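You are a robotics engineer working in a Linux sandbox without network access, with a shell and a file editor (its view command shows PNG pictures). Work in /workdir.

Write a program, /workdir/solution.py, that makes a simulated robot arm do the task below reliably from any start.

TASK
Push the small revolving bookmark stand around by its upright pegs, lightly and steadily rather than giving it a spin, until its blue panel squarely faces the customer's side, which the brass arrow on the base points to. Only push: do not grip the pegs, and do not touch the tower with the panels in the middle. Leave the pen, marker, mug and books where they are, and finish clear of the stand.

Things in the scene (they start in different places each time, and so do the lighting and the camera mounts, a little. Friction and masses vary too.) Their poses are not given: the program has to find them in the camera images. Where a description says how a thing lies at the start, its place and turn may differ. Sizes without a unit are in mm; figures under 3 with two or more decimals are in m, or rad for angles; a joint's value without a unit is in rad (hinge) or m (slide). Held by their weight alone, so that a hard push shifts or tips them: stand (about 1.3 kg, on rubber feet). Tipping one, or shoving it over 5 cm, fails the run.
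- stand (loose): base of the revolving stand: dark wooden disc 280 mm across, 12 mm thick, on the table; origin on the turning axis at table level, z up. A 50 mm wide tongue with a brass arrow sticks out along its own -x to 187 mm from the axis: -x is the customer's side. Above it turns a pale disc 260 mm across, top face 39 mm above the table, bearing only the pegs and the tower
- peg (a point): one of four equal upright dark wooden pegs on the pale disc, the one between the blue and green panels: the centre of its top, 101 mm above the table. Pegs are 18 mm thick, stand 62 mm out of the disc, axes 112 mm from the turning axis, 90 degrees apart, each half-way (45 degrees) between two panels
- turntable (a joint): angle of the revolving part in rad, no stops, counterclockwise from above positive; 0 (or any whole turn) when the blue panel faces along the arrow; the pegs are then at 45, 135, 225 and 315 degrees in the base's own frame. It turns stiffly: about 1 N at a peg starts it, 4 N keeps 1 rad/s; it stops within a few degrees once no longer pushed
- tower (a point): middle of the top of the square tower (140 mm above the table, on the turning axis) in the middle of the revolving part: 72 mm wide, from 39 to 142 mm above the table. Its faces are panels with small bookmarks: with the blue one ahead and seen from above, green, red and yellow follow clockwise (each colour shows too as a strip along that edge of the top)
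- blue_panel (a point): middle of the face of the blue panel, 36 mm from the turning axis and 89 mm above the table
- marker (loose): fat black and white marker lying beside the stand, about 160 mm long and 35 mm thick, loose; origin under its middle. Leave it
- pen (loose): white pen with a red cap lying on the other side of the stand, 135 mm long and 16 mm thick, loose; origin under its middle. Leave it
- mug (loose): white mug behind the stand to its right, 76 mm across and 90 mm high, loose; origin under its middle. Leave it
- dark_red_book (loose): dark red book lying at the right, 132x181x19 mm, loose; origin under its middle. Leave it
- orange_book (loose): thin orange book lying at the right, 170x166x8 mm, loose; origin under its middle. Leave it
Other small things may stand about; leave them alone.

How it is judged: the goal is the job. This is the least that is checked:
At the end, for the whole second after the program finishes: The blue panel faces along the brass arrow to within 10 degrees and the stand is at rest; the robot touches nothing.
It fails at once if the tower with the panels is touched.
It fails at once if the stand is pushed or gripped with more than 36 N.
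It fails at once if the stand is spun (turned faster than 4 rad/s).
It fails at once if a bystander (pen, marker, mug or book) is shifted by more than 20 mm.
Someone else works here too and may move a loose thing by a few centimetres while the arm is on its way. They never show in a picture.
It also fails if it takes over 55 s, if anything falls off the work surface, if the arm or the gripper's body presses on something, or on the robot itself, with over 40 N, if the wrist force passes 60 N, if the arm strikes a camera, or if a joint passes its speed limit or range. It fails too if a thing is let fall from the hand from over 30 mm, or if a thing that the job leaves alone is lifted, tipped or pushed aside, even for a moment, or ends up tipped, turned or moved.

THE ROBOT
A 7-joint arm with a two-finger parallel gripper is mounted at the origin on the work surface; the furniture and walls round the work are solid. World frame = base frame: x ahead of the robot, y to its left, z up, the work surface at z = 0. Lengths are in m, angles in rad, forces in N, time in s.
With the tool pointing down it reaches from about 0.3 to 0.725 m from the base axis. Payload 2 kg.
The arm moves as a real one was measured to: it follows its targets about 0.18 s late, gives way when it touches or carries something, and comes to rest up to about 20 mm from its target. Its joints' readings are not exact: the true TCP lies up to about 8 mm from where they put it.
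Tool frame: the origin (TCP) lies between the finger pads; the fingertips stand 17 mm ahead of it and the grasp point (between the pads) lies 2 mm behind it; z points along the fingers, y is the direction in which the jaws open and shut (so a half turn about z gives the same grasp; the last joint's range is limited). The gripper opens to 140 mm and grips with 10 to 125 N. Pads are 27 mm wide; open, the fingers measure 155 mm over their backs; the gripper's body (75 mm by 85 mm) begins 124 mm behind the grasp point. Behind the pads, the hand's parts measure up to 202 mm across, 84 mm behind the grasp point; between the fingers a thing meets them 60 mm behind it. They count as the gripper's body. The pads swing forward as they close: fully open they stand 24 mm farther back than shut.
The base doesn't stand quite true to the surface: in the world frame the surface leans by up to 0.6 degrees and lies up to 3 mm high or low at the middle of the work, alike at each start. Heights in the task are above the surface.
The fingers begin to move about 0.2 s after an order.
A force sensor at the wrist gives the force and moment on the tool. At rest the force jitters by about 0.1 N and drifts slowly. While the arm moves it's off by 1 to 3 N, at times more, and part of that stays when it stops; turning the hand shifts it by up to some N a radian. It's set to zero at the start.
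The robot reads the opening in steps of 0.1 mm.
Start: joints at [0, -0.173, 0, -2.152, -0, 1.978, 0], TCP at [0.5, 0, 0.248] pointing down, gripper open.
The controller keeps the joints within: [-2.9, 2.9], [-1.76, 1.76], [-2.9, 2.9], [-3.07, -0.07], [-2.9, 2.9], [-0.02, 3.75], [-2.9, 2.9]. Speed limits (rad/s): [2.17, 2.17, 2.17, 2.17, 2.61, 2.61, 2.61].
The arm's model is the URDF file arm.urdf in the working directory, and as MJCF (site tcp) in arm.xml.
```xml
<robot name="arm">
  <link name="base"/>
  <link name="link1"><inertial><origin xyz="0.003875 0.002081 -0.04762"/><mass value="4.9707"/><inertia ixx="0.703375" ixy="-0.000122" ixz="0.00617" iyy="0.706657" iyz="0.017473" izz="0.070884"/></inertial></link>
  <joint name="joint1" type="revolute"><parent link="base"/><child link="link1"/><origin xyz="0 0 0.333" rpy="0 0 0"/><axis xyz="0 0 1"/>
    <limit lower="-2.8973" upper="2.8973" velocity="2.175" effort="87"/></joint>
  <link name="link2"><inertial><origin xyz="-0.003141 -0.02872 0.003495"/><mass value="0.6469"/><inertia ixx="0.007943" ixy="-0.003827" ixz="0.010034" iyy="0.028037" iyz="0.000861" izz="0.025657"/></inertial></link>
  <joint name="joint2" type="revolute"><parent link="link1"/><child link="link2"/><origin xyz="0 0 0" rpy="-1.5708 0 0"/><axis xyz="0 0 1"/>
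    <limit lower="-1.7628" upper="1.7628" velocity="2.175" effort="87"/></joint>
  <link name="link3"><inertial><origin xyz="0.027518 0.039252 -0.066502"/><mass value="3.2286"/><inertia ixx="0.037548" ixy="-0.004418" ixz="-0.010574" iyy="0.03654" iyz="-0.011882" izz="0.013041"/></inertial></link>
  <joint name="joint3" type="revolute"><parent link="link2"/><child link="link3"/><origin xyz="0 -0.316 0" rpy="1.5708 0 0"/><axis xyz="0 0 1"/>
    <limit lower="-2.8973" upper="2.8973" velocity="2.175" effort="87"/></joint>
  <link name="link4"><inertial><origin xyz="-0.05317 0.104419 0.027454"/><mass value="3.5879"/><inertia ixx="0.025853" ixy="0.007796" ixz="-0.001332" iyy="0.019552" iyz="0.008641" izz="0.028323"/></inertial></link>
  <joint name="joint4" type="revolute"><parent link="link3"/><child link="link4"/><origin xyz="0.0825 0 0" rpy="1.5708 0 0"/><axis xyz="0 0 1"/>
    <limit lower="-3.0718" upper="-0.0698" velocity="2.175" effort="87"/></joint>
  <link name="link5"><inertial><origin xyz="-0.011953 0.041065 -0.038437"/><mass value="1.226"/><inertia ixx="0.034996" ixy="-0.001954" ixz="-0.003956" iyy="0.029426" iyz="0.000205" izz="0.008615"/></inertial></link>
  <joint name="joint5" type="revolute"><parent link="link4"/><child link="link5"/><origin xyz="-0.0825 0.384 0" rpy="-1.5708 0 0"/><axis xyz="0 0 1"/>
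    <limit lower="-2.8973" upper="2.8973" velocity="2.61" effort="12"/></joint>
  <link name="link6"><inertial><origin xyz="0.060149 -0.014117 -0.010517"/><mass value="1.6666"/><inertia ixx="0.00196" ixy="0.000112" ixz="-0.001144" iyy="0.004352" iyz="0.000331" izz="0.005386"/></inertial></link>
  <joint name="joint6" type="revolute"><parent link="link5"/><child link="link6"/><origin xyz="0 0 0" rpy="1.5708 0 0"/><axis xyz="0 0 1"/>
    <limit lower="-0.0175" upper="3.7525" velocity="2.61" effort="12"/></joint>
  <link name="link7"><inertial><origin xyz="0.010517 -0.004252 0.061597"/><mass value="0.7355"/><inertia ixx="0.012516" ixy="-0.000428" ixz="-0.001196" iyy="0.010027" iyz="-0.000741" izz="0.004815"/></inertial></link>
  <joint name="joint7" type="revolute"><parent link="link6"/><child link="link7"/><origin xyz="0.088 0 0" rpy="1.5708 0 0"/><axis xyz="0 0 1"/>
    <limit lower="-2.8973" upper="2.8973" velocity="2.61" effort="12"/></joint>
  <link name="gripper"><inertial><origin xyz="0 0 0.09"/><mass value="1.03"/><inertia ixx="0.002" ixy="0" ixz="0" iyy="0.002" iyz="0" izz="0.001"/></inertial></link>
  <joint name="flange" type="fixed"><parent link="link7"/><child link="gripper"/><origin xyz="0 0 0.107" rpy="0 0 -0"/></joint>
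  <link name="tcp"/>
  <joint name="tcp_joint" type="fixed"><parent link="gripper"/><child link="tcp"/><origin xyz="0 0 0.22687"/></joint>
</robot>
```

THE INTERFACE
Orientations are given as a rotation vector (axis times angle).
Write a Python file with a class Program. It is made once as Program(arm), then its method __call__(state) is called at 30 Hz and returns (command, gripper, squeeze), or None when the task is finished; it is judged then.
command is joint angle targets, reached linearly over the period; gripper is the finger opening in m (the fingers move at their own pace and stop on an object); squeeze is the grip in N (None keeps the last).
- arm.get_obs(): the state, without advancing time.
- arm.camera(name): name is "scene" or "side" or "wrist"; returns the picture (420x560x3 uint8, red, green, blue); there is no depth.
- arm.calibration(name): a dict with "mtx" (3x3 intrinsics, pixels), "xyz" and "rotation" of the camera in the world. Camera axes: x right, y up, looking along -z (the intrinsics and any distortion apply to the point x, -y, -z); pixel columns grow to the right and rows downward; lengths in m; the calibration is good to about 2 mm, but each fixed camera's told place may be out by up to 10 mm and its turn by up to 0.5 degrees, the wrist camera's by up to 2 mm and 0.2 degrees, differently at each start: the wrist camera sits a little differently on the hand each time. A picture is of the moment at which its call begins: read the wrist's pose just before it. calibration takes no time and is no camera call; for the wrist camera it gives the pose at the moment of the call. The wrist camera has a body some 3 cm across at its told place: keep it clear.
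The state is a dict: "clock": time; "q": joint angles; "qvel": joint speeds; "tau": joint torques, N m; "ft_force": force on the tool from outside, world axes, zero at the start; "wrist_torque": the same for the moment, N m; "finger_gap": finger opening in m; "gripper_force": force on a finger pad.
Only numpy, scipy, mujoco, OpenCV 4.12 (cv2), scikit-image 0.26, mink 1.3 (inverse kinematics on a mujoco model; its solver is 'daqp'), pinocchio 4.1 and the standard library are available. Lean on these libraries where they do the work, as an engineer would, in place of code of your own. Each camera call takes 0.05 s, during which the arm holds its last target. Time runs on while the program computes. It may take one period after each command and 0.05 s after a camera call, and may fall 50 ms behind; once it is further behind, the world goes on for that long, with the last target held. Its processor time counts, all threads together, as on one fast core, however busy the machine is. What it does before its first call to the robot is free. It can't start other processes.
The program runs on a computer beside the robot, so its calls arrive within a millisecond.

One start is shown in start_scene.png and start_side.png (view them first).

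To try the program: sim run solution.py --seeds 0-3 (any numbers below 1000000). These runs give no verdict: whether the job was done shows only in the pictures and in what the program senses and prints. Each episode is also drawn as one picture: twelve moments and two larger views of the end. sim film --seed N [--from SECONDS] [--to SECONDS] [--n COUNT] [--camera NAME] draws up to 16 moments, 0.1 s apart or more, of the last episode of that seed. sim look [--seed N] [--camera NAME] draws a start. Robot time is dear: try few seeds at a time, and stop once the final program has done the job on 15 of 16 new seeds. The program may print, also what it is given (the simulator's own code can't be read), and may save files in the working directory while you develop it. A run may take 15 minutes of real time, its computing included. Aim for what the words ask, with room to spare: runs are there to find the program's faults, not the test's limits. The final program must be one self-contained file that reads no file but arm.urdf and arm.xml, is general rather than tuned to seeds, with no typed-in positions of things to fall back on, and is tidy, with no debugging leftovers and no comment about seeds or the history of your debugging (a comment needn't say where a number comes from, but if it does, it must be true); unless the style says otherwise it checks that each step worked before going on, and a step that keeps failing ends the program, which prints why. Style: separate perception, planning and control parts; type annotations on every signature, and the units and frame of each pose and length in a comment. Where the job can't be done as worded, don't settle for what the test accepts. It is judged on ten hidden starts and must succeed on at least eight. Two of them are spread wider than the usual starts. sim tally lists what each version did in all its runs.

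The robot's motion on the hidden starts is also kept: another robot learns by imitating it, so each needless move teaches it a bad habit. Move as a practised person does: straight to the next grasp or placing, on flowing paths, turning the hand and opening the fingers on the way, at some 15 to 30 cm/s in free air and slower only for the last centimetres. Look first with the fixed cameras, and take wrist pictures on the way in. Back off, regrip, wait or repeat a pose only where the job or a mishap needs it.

View /workdir/start_scene.png

View /workdir/start_side.png

```bash
cd /workdir; ls -la; cat arm.xml; sim --help; nproc; python -V
```

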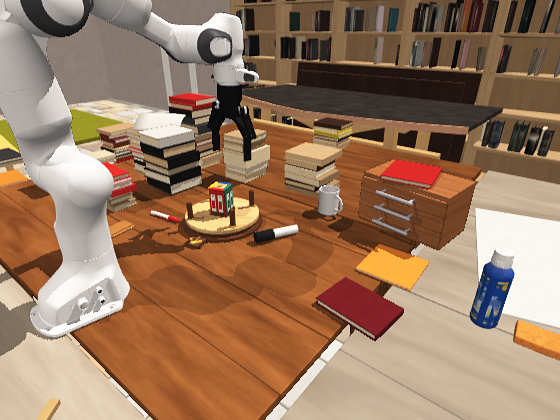

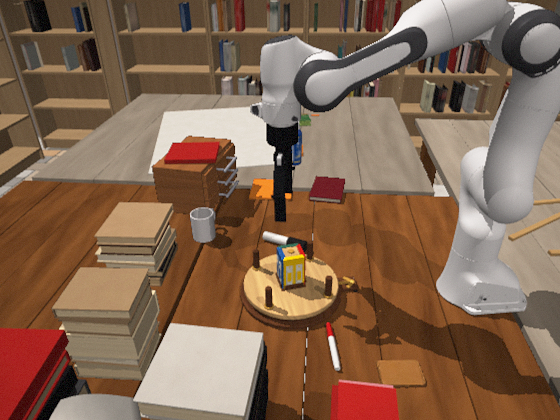

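```text
total 780
drwxr-xr-x  3 agent agent   4096 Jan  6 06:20 .
drwxr-xr-x 23 root  root    4096 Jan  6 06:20 ..
-rw-r--r--  1 agent agent   3564 Jan  1  1970 arm.urdf
-rw-r--r--  1 agent agent   2537 Jan  1  1970 arm.xml
drwxr-xr-x  2 agent agent   4096 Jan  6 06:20 pics
-rw-r--r--  1 agent agent 362358 Jan  1  1970 start_scene.png
-rw-r--r--  1 agent agent 410463 Jan  1  1970 start_side.png
<mujoco model="arm">
  <compiler angle="radian" eulerseq="XYZ"/>
  <worldbody>
    <body name="link1" pos="0 0 0.333" euler="0 0 0">
      <joint name="joint1" axis="0 0 1" range="-2.8973 2.8973" armature="0.0347"/>
      <inertial pos="0.003875 0.002081 -0.04762" mass="4.9707" fullinertia="0.703375 0.706657 0.070884 -0.000122 0.00617 0.017473"/>
      <body name="link2" pos="0 0 0" euler="-1.5708 0 0">
        <joint name="joint2" axis="0 0 1" range="-1.7628 1.7628" armature="0.0878"/>
        <inertial pos="-0.003141 -0.02872 0.003495" mass="0.6469" fullinertia="0.007943 0.028037 0.025657 -0.003827 0.010034 0.000861"/>
        <body name="link3" pos="0 -0.316 0" euler="1.5708 0 0">
          <joint name="joint3" axis="0 0 1" range="-2.8973 2.8973" armature="0.0958"/>
          <inertial pos="0.027518 0.039252 -0.066502" mass="3.2286" fullinertia="0.037548 0.03654 0.013041 -0.004418 -0.010574 -0.011882"/>
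          <body name="link4" pos="0.0825 0 0" euler="1.5708 0 0">
            <joint name="joint4" axis="0 0 1" range="-3.0718 -0.0698" armature="0.032"/>
            <inertial pos="-0.05317 0.104419 0.027454" mass="3.5879" fullinertia="0.025853 0.019552 0.028323 0.007796 -0.001332 0.008641"/>
            <body name="link5" pos="-0.0825 0.384 0" euler="-1.5708 0 0">
              <joint name="joint5" axis="0 0 1" range="-2.8973 2.8973" armature="0.0621"/>
              <inertial pos="-0.011953 0.041065 -0.038437" mass="1.226" fullinertia="0.034996 0.029426 0.008615 -0.001954 -0.003956 0.000205"/>
              <body name="link6" pos="0 0 0" euler="1.5708 0 0">
                <joint name="joint6" axis="0 0 1" range="-0.0175 3.7525" armature="0.0664"/>
                <inertial pos="0.060149 -0.014117 -0.010517" mass="1.6666" fullinertia="0.00196 0.004352 0.005386 0.000112 -0.001144 0.000331"/>
                <body name="link7" pos="0.088 0 0" euler="1.5708 0 0">
                  <joint name="joint7" axis="0 0 1" range="-2.8973 2.8973" armature="0.021"/>
                  <inertial pos="0.010517 -0.004252 0.061597" mass="0.7355" fullinertia="0.012516 0.010027 0.004815 -0.000428 -0.001196 -0.000741"/>
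                  <body name="gripper" pos="0 0 0.107" euler="0 0 -0">
                    <inertial pos="0 0 0.090" mass="1.03" diaginertia="0.002 0.002 0.001"/>
                    <site name="tcp" pos="0 0 0.22687"/>
                  </body>
                </body>
              </body>
            </body>
          </body>
        </body>
      </body>
    </body>
  </worldbody>
</mujoco>usage: sim [-h] {run,look,film,tally} ...

positional arguments:
  {run,look,film,tally}

options:
  -h, --help            show this help message and exit
4
Python 3.13.15
```

```bash
cd /workdir; sim run --help; sim look --help; sim film --help; sim tally; ls pics; sim look --seed 1 --camera wrist; sim look --seed 2; ls pics
```

```text
usage: sim run [-h] [--seeds SEEDS] [--film] program

positional arguments:
  program

options:
  -h, --help     show this help message and exit
  --seeds SEEDS
  --film
usage: sim look [-h] [--seed SEED] [--camera CAMERA]

options:
  -h, --help       show this help message and exit
  --seed SEED
  --camera CAMERA
usage: sim film [-h] [--seed SEED] [--from START] [--to STOP] [--n N]
                [--camera CAMERA]

options:
  -h, --help       show this help message and exit
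  --seed SEED
  --from START
  --to STOP
  --n N
  --camera CAMERA
no runs yet
picture: /workdir/pics/look_1.png
picture: /workdir/pics/look_2.png
look_1.png
look_2.png
```

View /workdir/pics/look_1.png

View /workdir/pics/look_2.png

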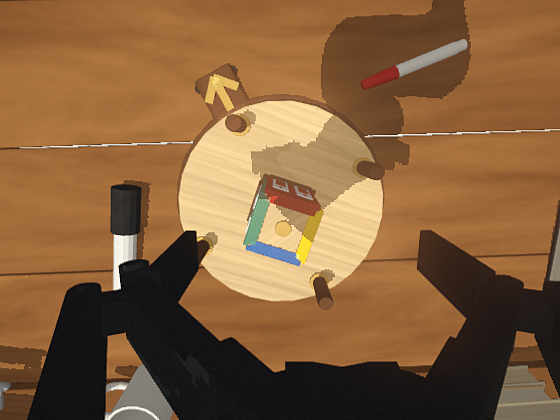

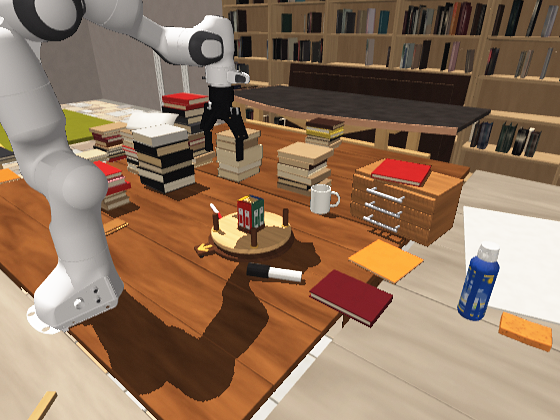

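```bash
cd /workdir; mkdir -p dev data; cat > dev/capture.py <<'E'
import numpy as np, pickle, time, os
class Program:
    def __init__(s, arm):
        s.arm=arm; s.n=0; s.rec=[]
    def snap(s,names):
        for n in names:
            o=s.arm.get_obs(); c=s.arm.calibration(n); im=s.arm.camera(n)
            s.rec.append(dict(name=n,obs=o,cal=c,im=im))
    def __call__(s, st):
        if s.n==0:
            s.q=np.array(st['q']); print(st); s.snap(['scene','side','wrist'])
            for r in s.rec: print(r['name'],r['cal'])
        s.n+=1
        if s.n>40:
            s.snap(['wrist']); print(st)
            k=len(os.listdir('/workdir/data'))
            pickle.dump(s.rec,open('/workdir/data/cap%02d.pkl'%k,'wb'))
            return None
        return s.q,0.0,20
E
sim run dev/capture.py --seeds 0-1; ls data pics
```

```text
seed 0: ran (2.83 s)
  peaks (forces smoothed over 0.04 s; joint_speed as a share of its limit): {'wrist_N': 0.34, 'joint_speed': 0.01}
  printed:
    {'clock': 0.0, 'q': array([-9.21086406e-06, -1.68974652e-01,  1.94187147e-05, -2.15301274e+00,
           -7.09362891e-08,  1.97843200e+00,  1.71650105e-05]), 'qvel': array([-0.00119649, -0.00024949, -0.00141499,  0.00017437,  0.0006992 ,
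            0.00193684,  0.00017516]), 'tau': array([-1.96280214e-02, -2.61964543e+01, -1.19043951e-01,  2.45093974e+01,
            6.53423353e-01,  2.72063042e+00,  5.70348804e-02]), 'ft_force': array([0., 0., 0.]), 'wrist_torque': array([-0.00180195, -0.00116557, -0.00271042]), 'gripper_force': 0.0, 'finger_gap': 0.14006}
    scene {'mtx': array([[364.9788016 ,   0.        , 279.49178914],
           [  0.        , 364.9788016 , 206.8609232 ],
           [  0.        ,   0.        ,   1.        ]]), 'xyz': array([-0.30046087, -0.84624071,  0.62399828]), 'rotation': array([ 1.04887524, -0.48290522, -0.84380788])}
    side {'mtx': array([[420.31647013,   0.        , 275.73489091],
           [  0.        , 420.31647013, 208.97428587],
           [  0.        ,   0.        ,   1.        ]]), 'xyz': array([0.41522887, 0.94709717, 0.78420151]), 'rotation': array([ 0.07661176, -1.50841551, -2.65207234])}
    wrist {'mtx': array([[330.40739174,   0.        , 282.33861466],
           [  0.        , 330.40739174, 206.72600296],
           [  0.        ,   0.        ,   1.        ]]), 'xyz': array([ 0.42863366, -0.01858335,  0.45231129]), 'rotation': array([-0.16406117, -0.1621959 ,  1.56458099])}
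    {'clock': 1.4833, 'q': array([-1.69548489e-05, -1.64753992e-01,  1.17628104e-05, -2.15374868e+00,
           -1.34707013e-06,  1.97844895e+00, -1.07560061e-05]), 'qvel': array([ 1.92286788e-04,  7.51404471e-04,  1.24396641e-04, -2.77989044e-04,
           -2.12537824e-04,  8.68239368e-05,  2.43702022e-04]), 'tau': array([ 9.04161455e-03, -2.62166189e+01, -6.66157278e-02,  2.44377390e+01,
            6.81823276e-01,  2.67172324e+00,  2.60915223e-02]), 'ft_force': array([ 0.00685066, -0.04826564, -0.15705171]), 'wrist_torque': array([ 0.00052664, -0.01003105, -0.00649691]), 'gripper_force': 0.0, 'finger_gap': 0.0}
seed 1: ran (2.83 s)
  peaks (forces smoothed over 0.04 s; joint_speed as a share of its limit): {'wrist_N': 0.34, 'joint_speed': 0.01}
  printed:
    {'clock': 0.0, 'q': array([ 1.87084281e-06, -1.68964497e-01,  3.96428983e-06, -2.15302377e+00,
            3.05950971e-06,  1.97846132e+00, -4.73879242e-06]), 'qvel': array([-0.00102276,  0.00019171,  0.00085159,  0.00120212,  0.00084833,
            0.00103507,  0.00051552]), 'tau': array([-1.43777336e-02, -2.61573872e+01, -1.00262959e-01,  2.45559025e+01,
            6.88223854e-01,  2.73563493e+00,  5.64231942e-02]), 'ft_force': array([0., 0., 0.]), 'wrist_torque': array([ 0.00267467, -0.00611953,  0.00181053]), 'gripper_force': 0.0, 'finger_gap': 0.14006}
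    scene {'mtx': array([[364.9788016 ,   0.        , 279.49178914],
           [  0.        , 364.9788016 , 206.8609232 ],
           [  0.        ,   0.        ,   1.        ]]), 'xyz': array([-0.28257155, -0.82668886,  0.62264124]), 'rotation': array([ 1.04151865, -0.50125243, -0.81829919])}
    side {'mtx': array([[420.31647013,   0.        , 275.73489091],
           [  0.        , 420.31647013, 208.97428587],
           [  0.        ,   0.        ,   1.        ]]), 'xyz': array([0.43315223, 0.95169867, 0.80770658]), 'rotation': array([ 0.05755554, -1.49602003, -2.67503144])}
    wrist {'mtx': array([[330.40739174,   0.        , 282.33861466],
           [  0.        , 330.40739174, 206.72600296],
           [  0.        ,   0.        ,   1.        ]]), 'xyz': array([ 0.4286337 , -0.01858408,  0.45231405]), 'rotation': array([-0.16406117, -0.1621959 ,  1.56458099])}
    {'clock': 1.4833, 'q': array([ 1.89906118e-05, -1.64733032e-01,  1.90076631e-05, -2.15375363e+00,
           -7.93774002e-07,  1.97844879e+00, -1.80277526e-07]), 'qvel': array([-3.15852249e-04, -2.10098686e-04,  3.45492566e-05,  5.77291002e-04,
            3.93422835e-04,  4.33016009e-04,  8.54588552e-04]), 'tau': array([ 1.17234396e-02, -2.62572845e+01, -1.63713789e-01,  2.43557637e+01,
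            6.97038511e-01,  2.66245051e+00,  6.76637776e-03]), 'ft_force': array([0.2193232 , 0.06719644, 0.16850311]), 'wrist_torque': array([-0.00017294, -0.01325756,  0.00391608]), 'gripper_force': 0.0, 'finger_gap': 0.0}
seed 0 drawn, picture: /workdir/pics/film_2_0.png
seed 1 drawn, picture: /workdir/pics/film_2_1.png
2 run
data:
cap00.pkl
cap01.pkl

pics:
film_2_0.png
film_2_1.png
look_1.png
look_2.png
```

```bash
cd /workdir; sed -i 's/if s.n>40:/if s.n>0:/; s/s.snap(\[.wrist.\]); print(st)/pass/; s/print(st); //; /print(r\[/d' dev/capture.py; sim run dev/capture.py --seeds 2-11 | grep seed | head -12
cat > dev/show.py <<'E'
import pickle,glob,cv2,numpy as np
R=[pickle.load(open(f,'rb')) for f in sorted(glob.glob('data/cap*.pkl'))]
def grid(ims,w): 
    while len(ims)%w: ims.append(ims[0]*0)
    return np.vstack([np.hstack(ims[i:i+w]) for i in range(0,len(ims),w)])[...,::-1]
cv2.imwrite('pics/w.png',grid([r[2]['im'] for r in R],3))
cv2.imwrite('pics/s.png',grid([r[1]['im'] for r in R],3))
cv2.imwrite('pics/c.png',cv2.resize(grid([r[3]['im'] for r in R[:2]],2),None,fx=1.5,fy=1.5))
E
python dev/show.py
```

View /workdir/pics/w.png

View /workdir/pics/s.png

View /workdir/pics/c.png

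```text
seed 2: ran (1.45 s)
seed 3: ran (1.45 s)
seed 4: ran (1.45 s)
seed 5: ran (1.45 s)
seed 6: ran (1.45 s)
seed 7: ran (1.45 s)
seed 8: ran (1.45 s)
seed 9: ran (1.45 s)
seed 10: ran (1.45 s)
seed 11: ran (1.45 s)
```

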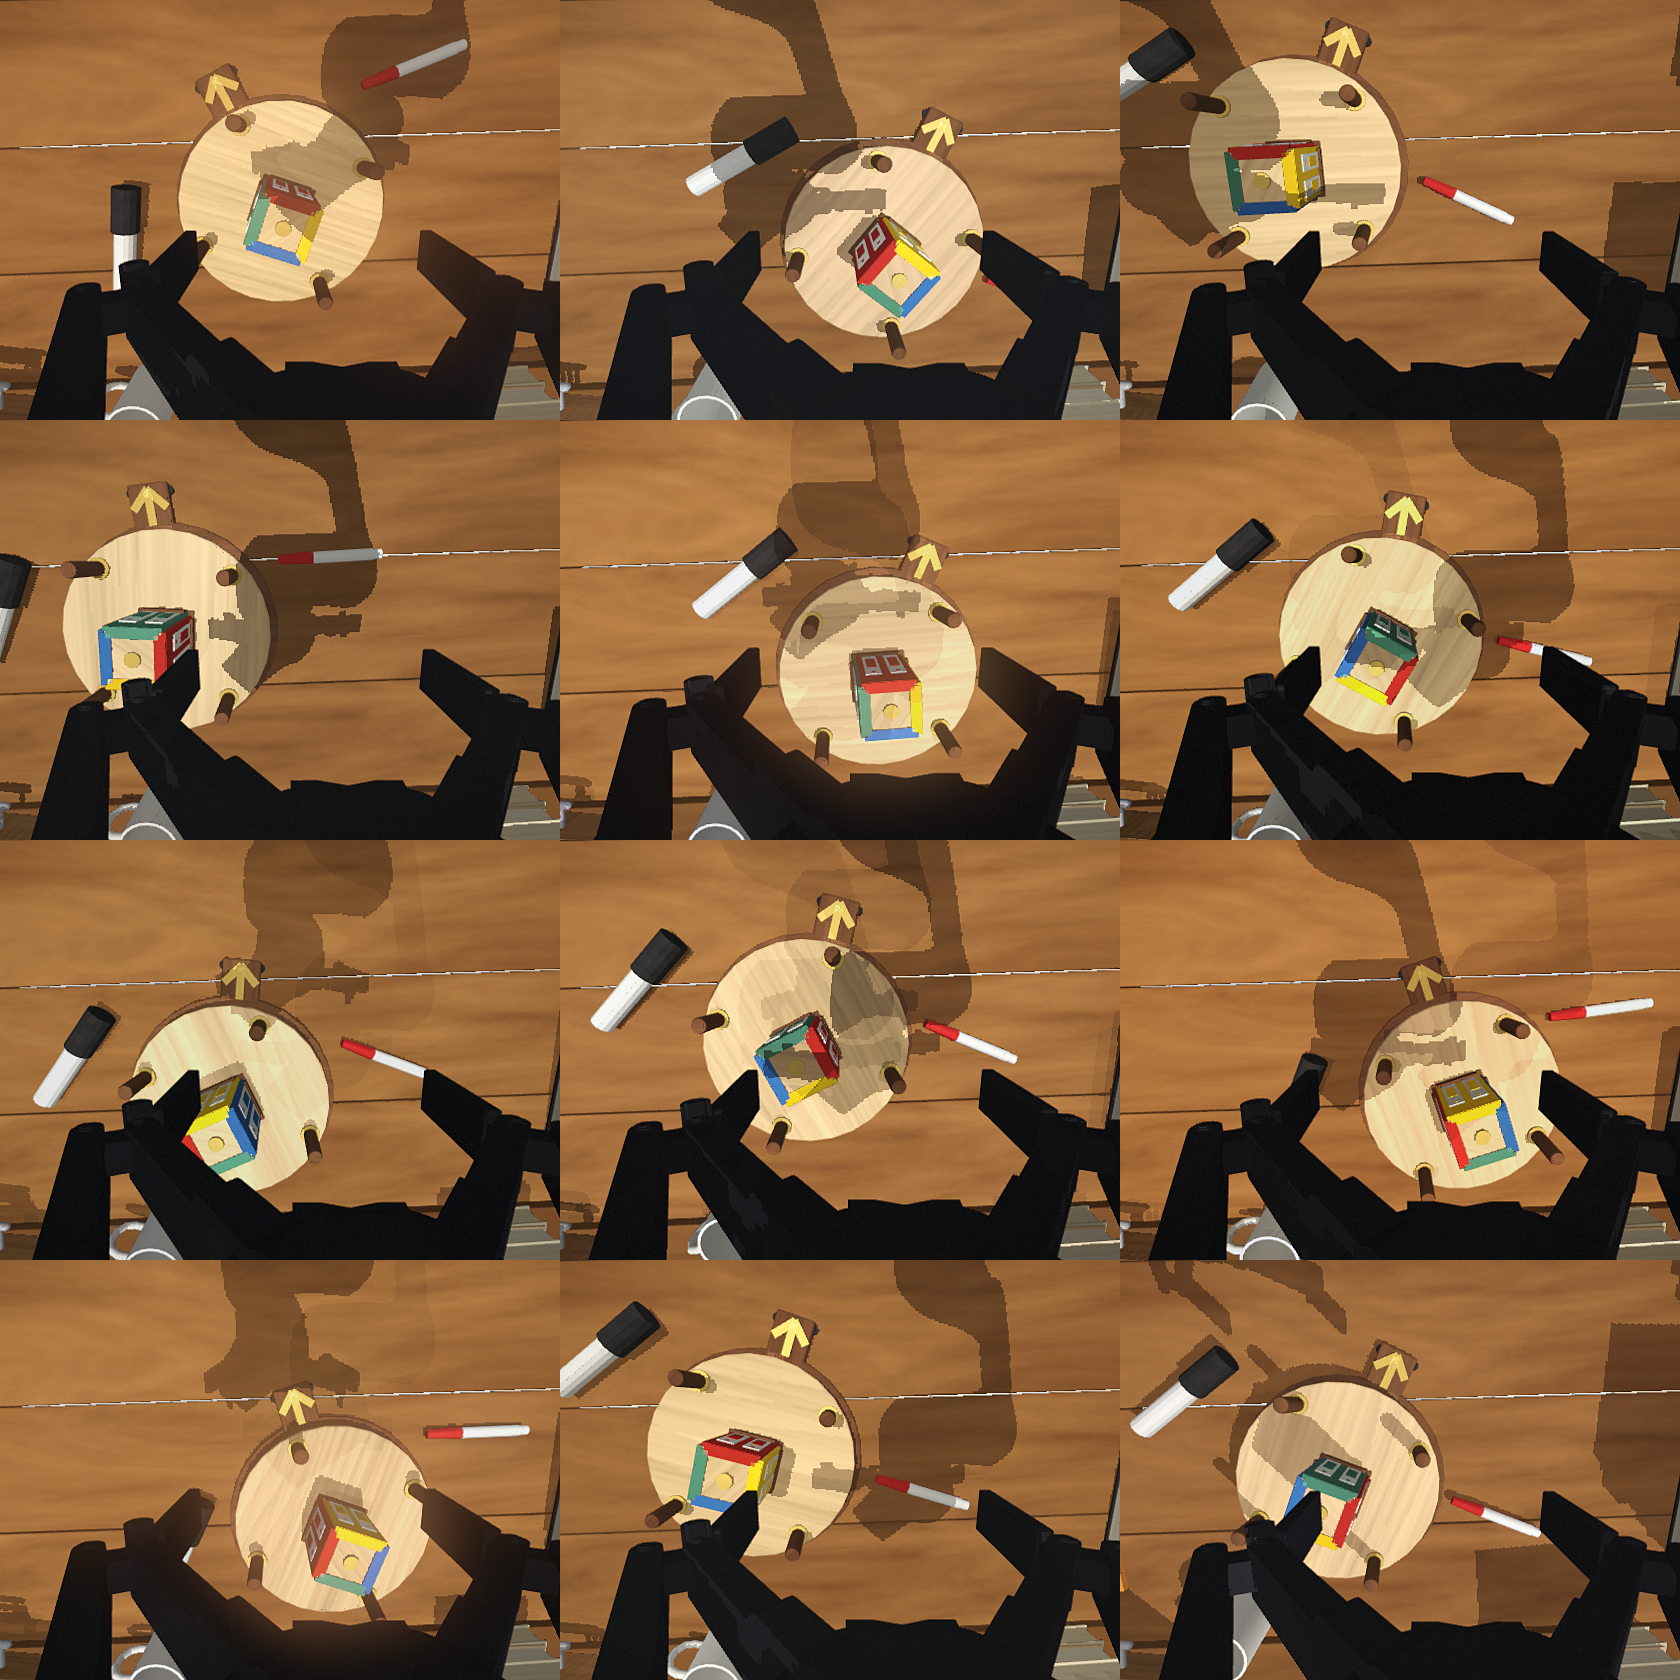

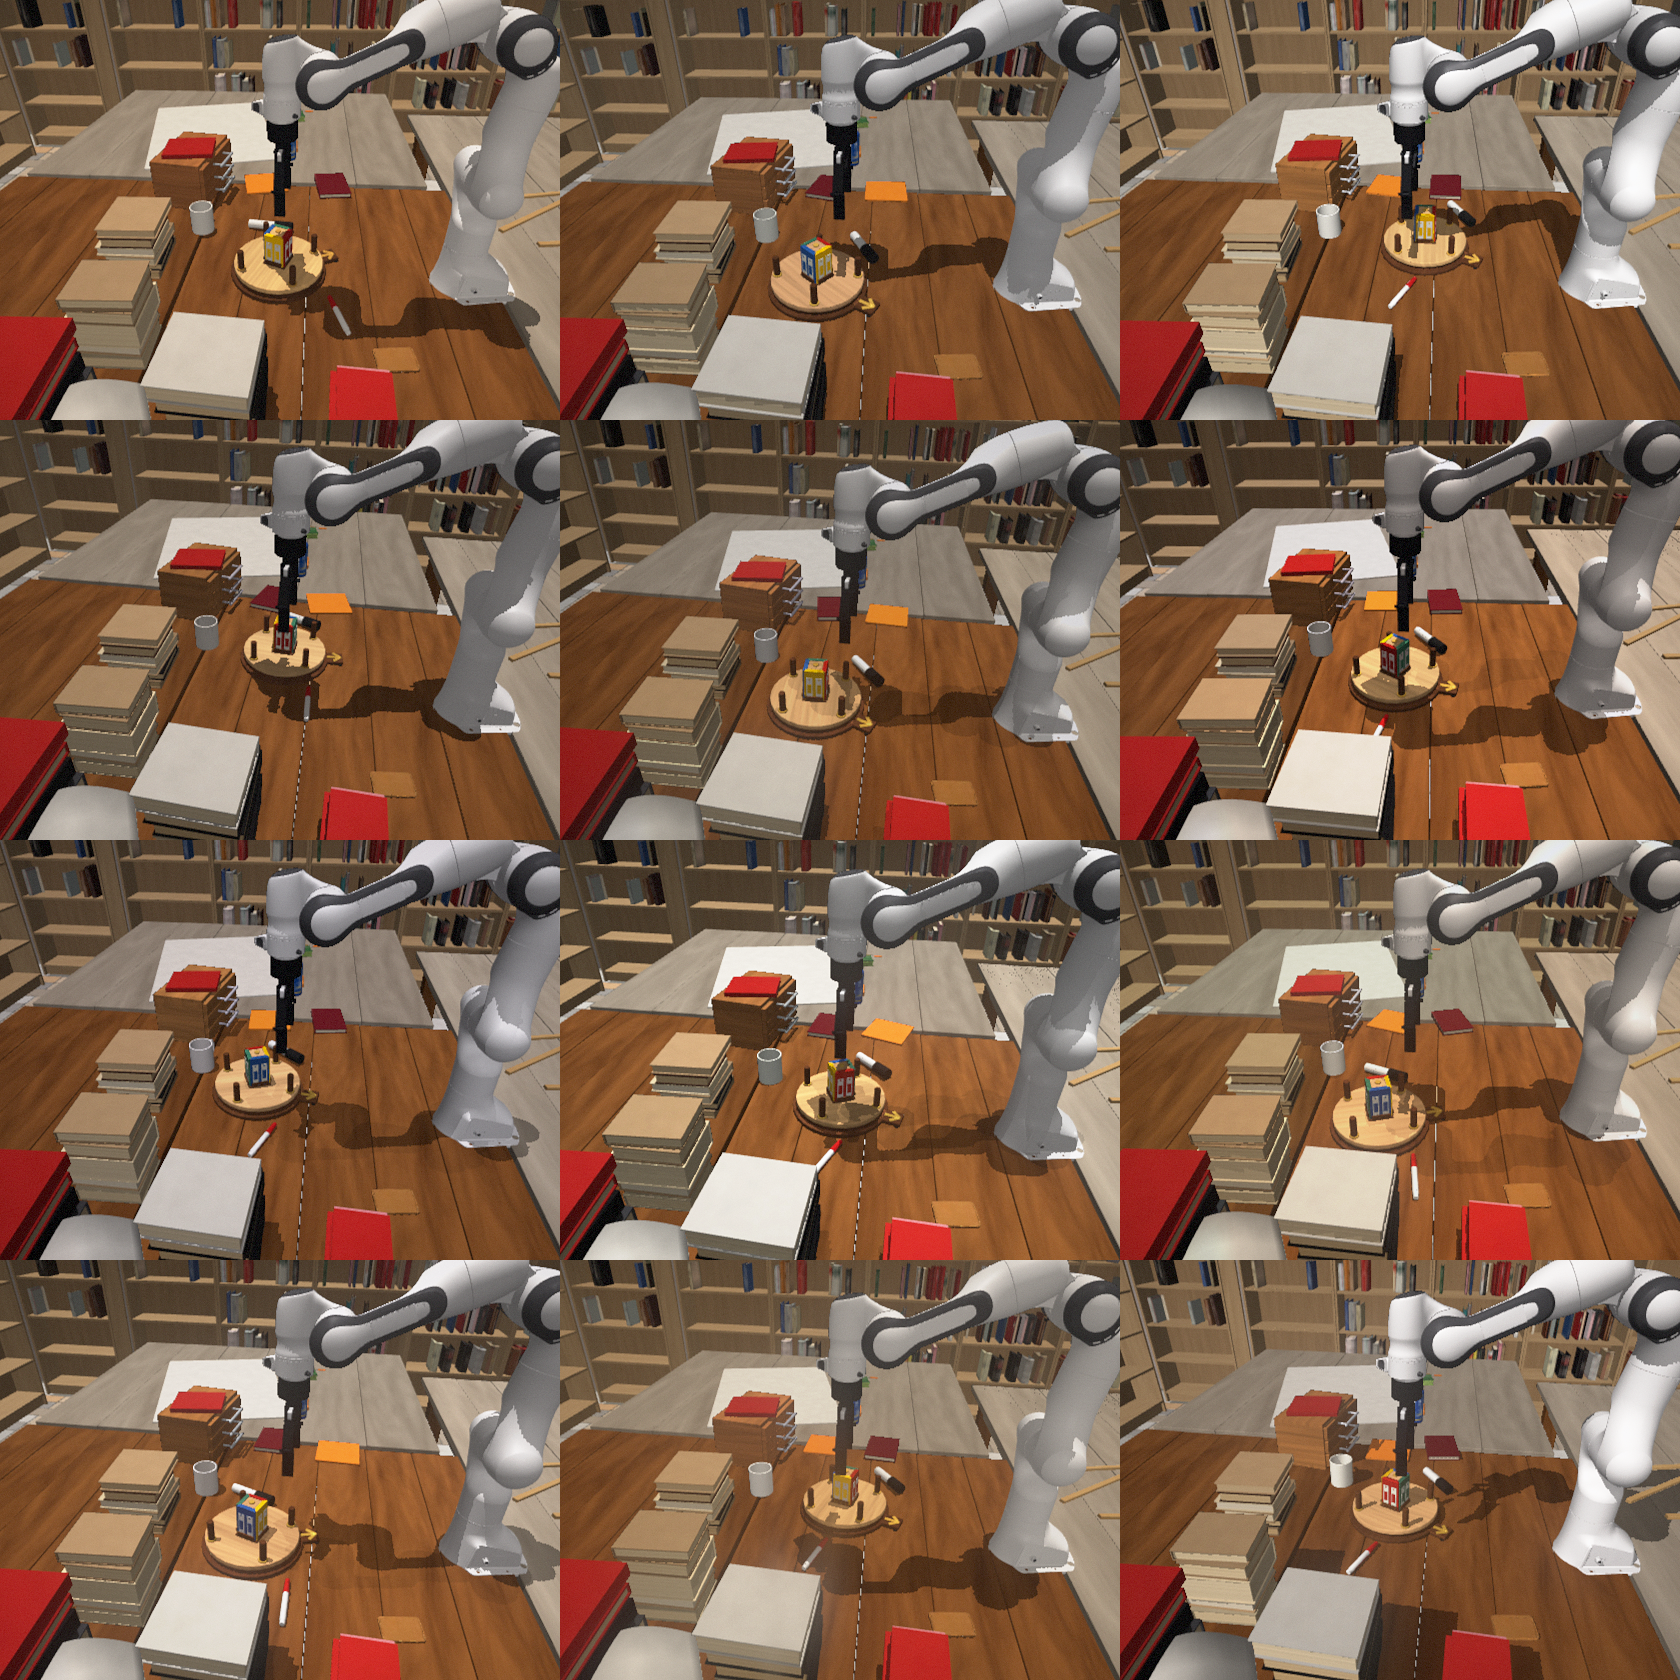

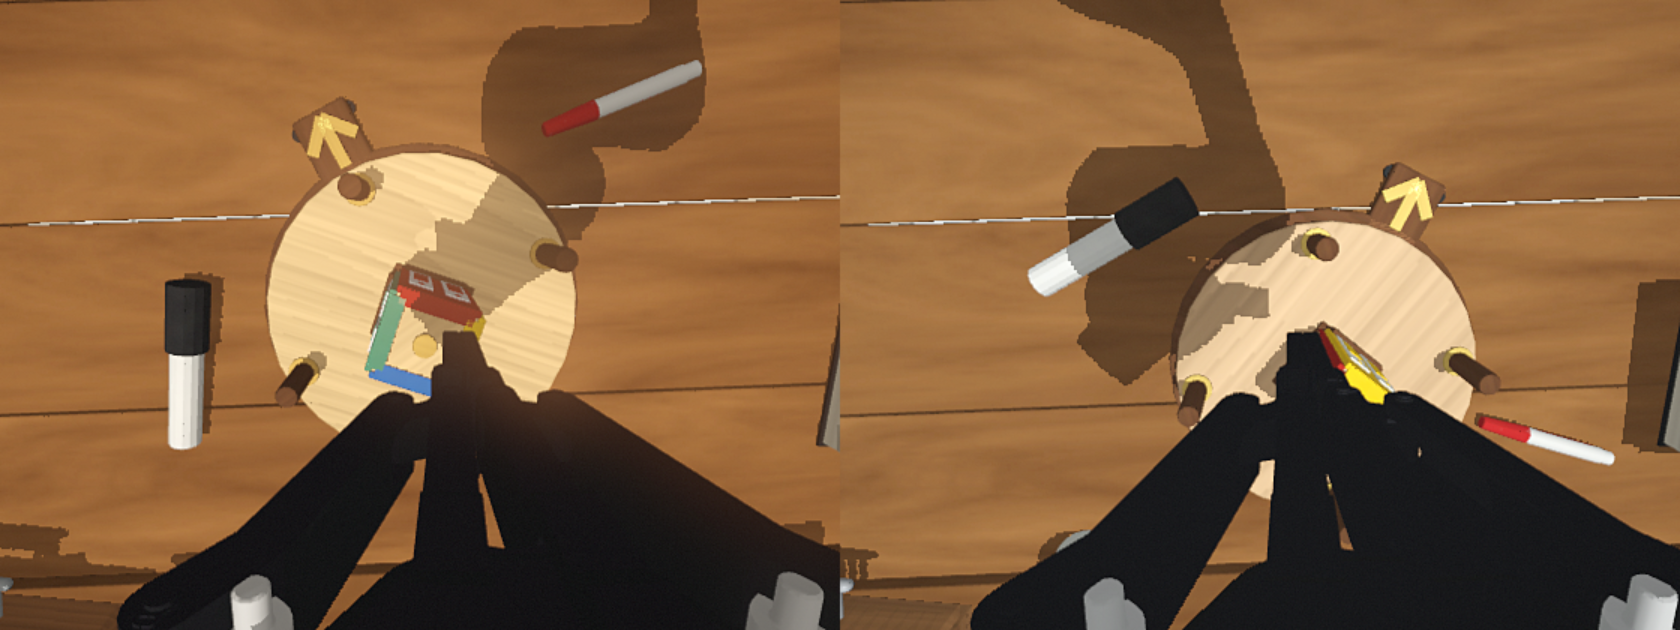

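```bash
cd /workdir; cat > dev/show2.py <<'E'
import pickle,glob,cv2,numpy as np
from scipy.spatial.transform import Rotation as Ro
R=[pickle.load(open(f,'rb')) for f in sorted(glob.glob('data/cap*.pkl'))]
def proj(c,P):
    p=(P-c['xyz'])@Ro.from_rotvec(c['rotation']).as_matrix()*[1,-1,-1]
    u=p@c['mtx'].T; return u[...,:2]/u[...,2:]
rows=[]
for k in (0,6,9,10):
    row=[]
    for j,h in ((0,70),(1,90),(2,160)):
        r=R[k][j]; u=proj(r['cal'],np.array([.5,-.04,.05]))
        im=cv2.getRectSubPix(r['im'],(2*h,2*h),tuple(np.round(u)+.5))
        g=im.astype(float)+4
        ch=np.clip((np.log(g[...,1]/g[...,0])+.8)/.8*255,0,255).astype(np.uint8)
        row+= [cv2.resize(im,(330,330),interpolation=cv2.INTER_CUBIC),cv2.resize(np.dstack([ch]*3),(330,330),interpolation=cv2.INTER_CUBIC)]
    rows.append(np.hstack(row))
cv2.imwrite('pics/z.png',np.vstack(rows)[...,::-1])
# top-down rectification
r=R[5][2]; out=[]
for z,c in ((.014,(.42,-.02)),(.142,(.5,-.05))):
    g=np.arange(-500,500)*.0002
    X,Y=np.meshgrid(g,g,indexing='ij'); P=np.dstack([X+c[0]-(.06 if z<.1 else 0),Y+c[1],X*0+z]); u=proj(r['cal'],P).astype(np.float32)
    im=cv2.remap(r['im'],u[...,0],u[...,1],cv2.INTER_CUBIC); im[::50,::5]=0; im[::5,::50]=0; out.append(im)
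cv2.imwrite('pics/z2.png',np.hstack(out)[...,::-1])
E
python dev/show2.py
```

View /workdir/pics/z.png

View /workdir/pics/z2.png

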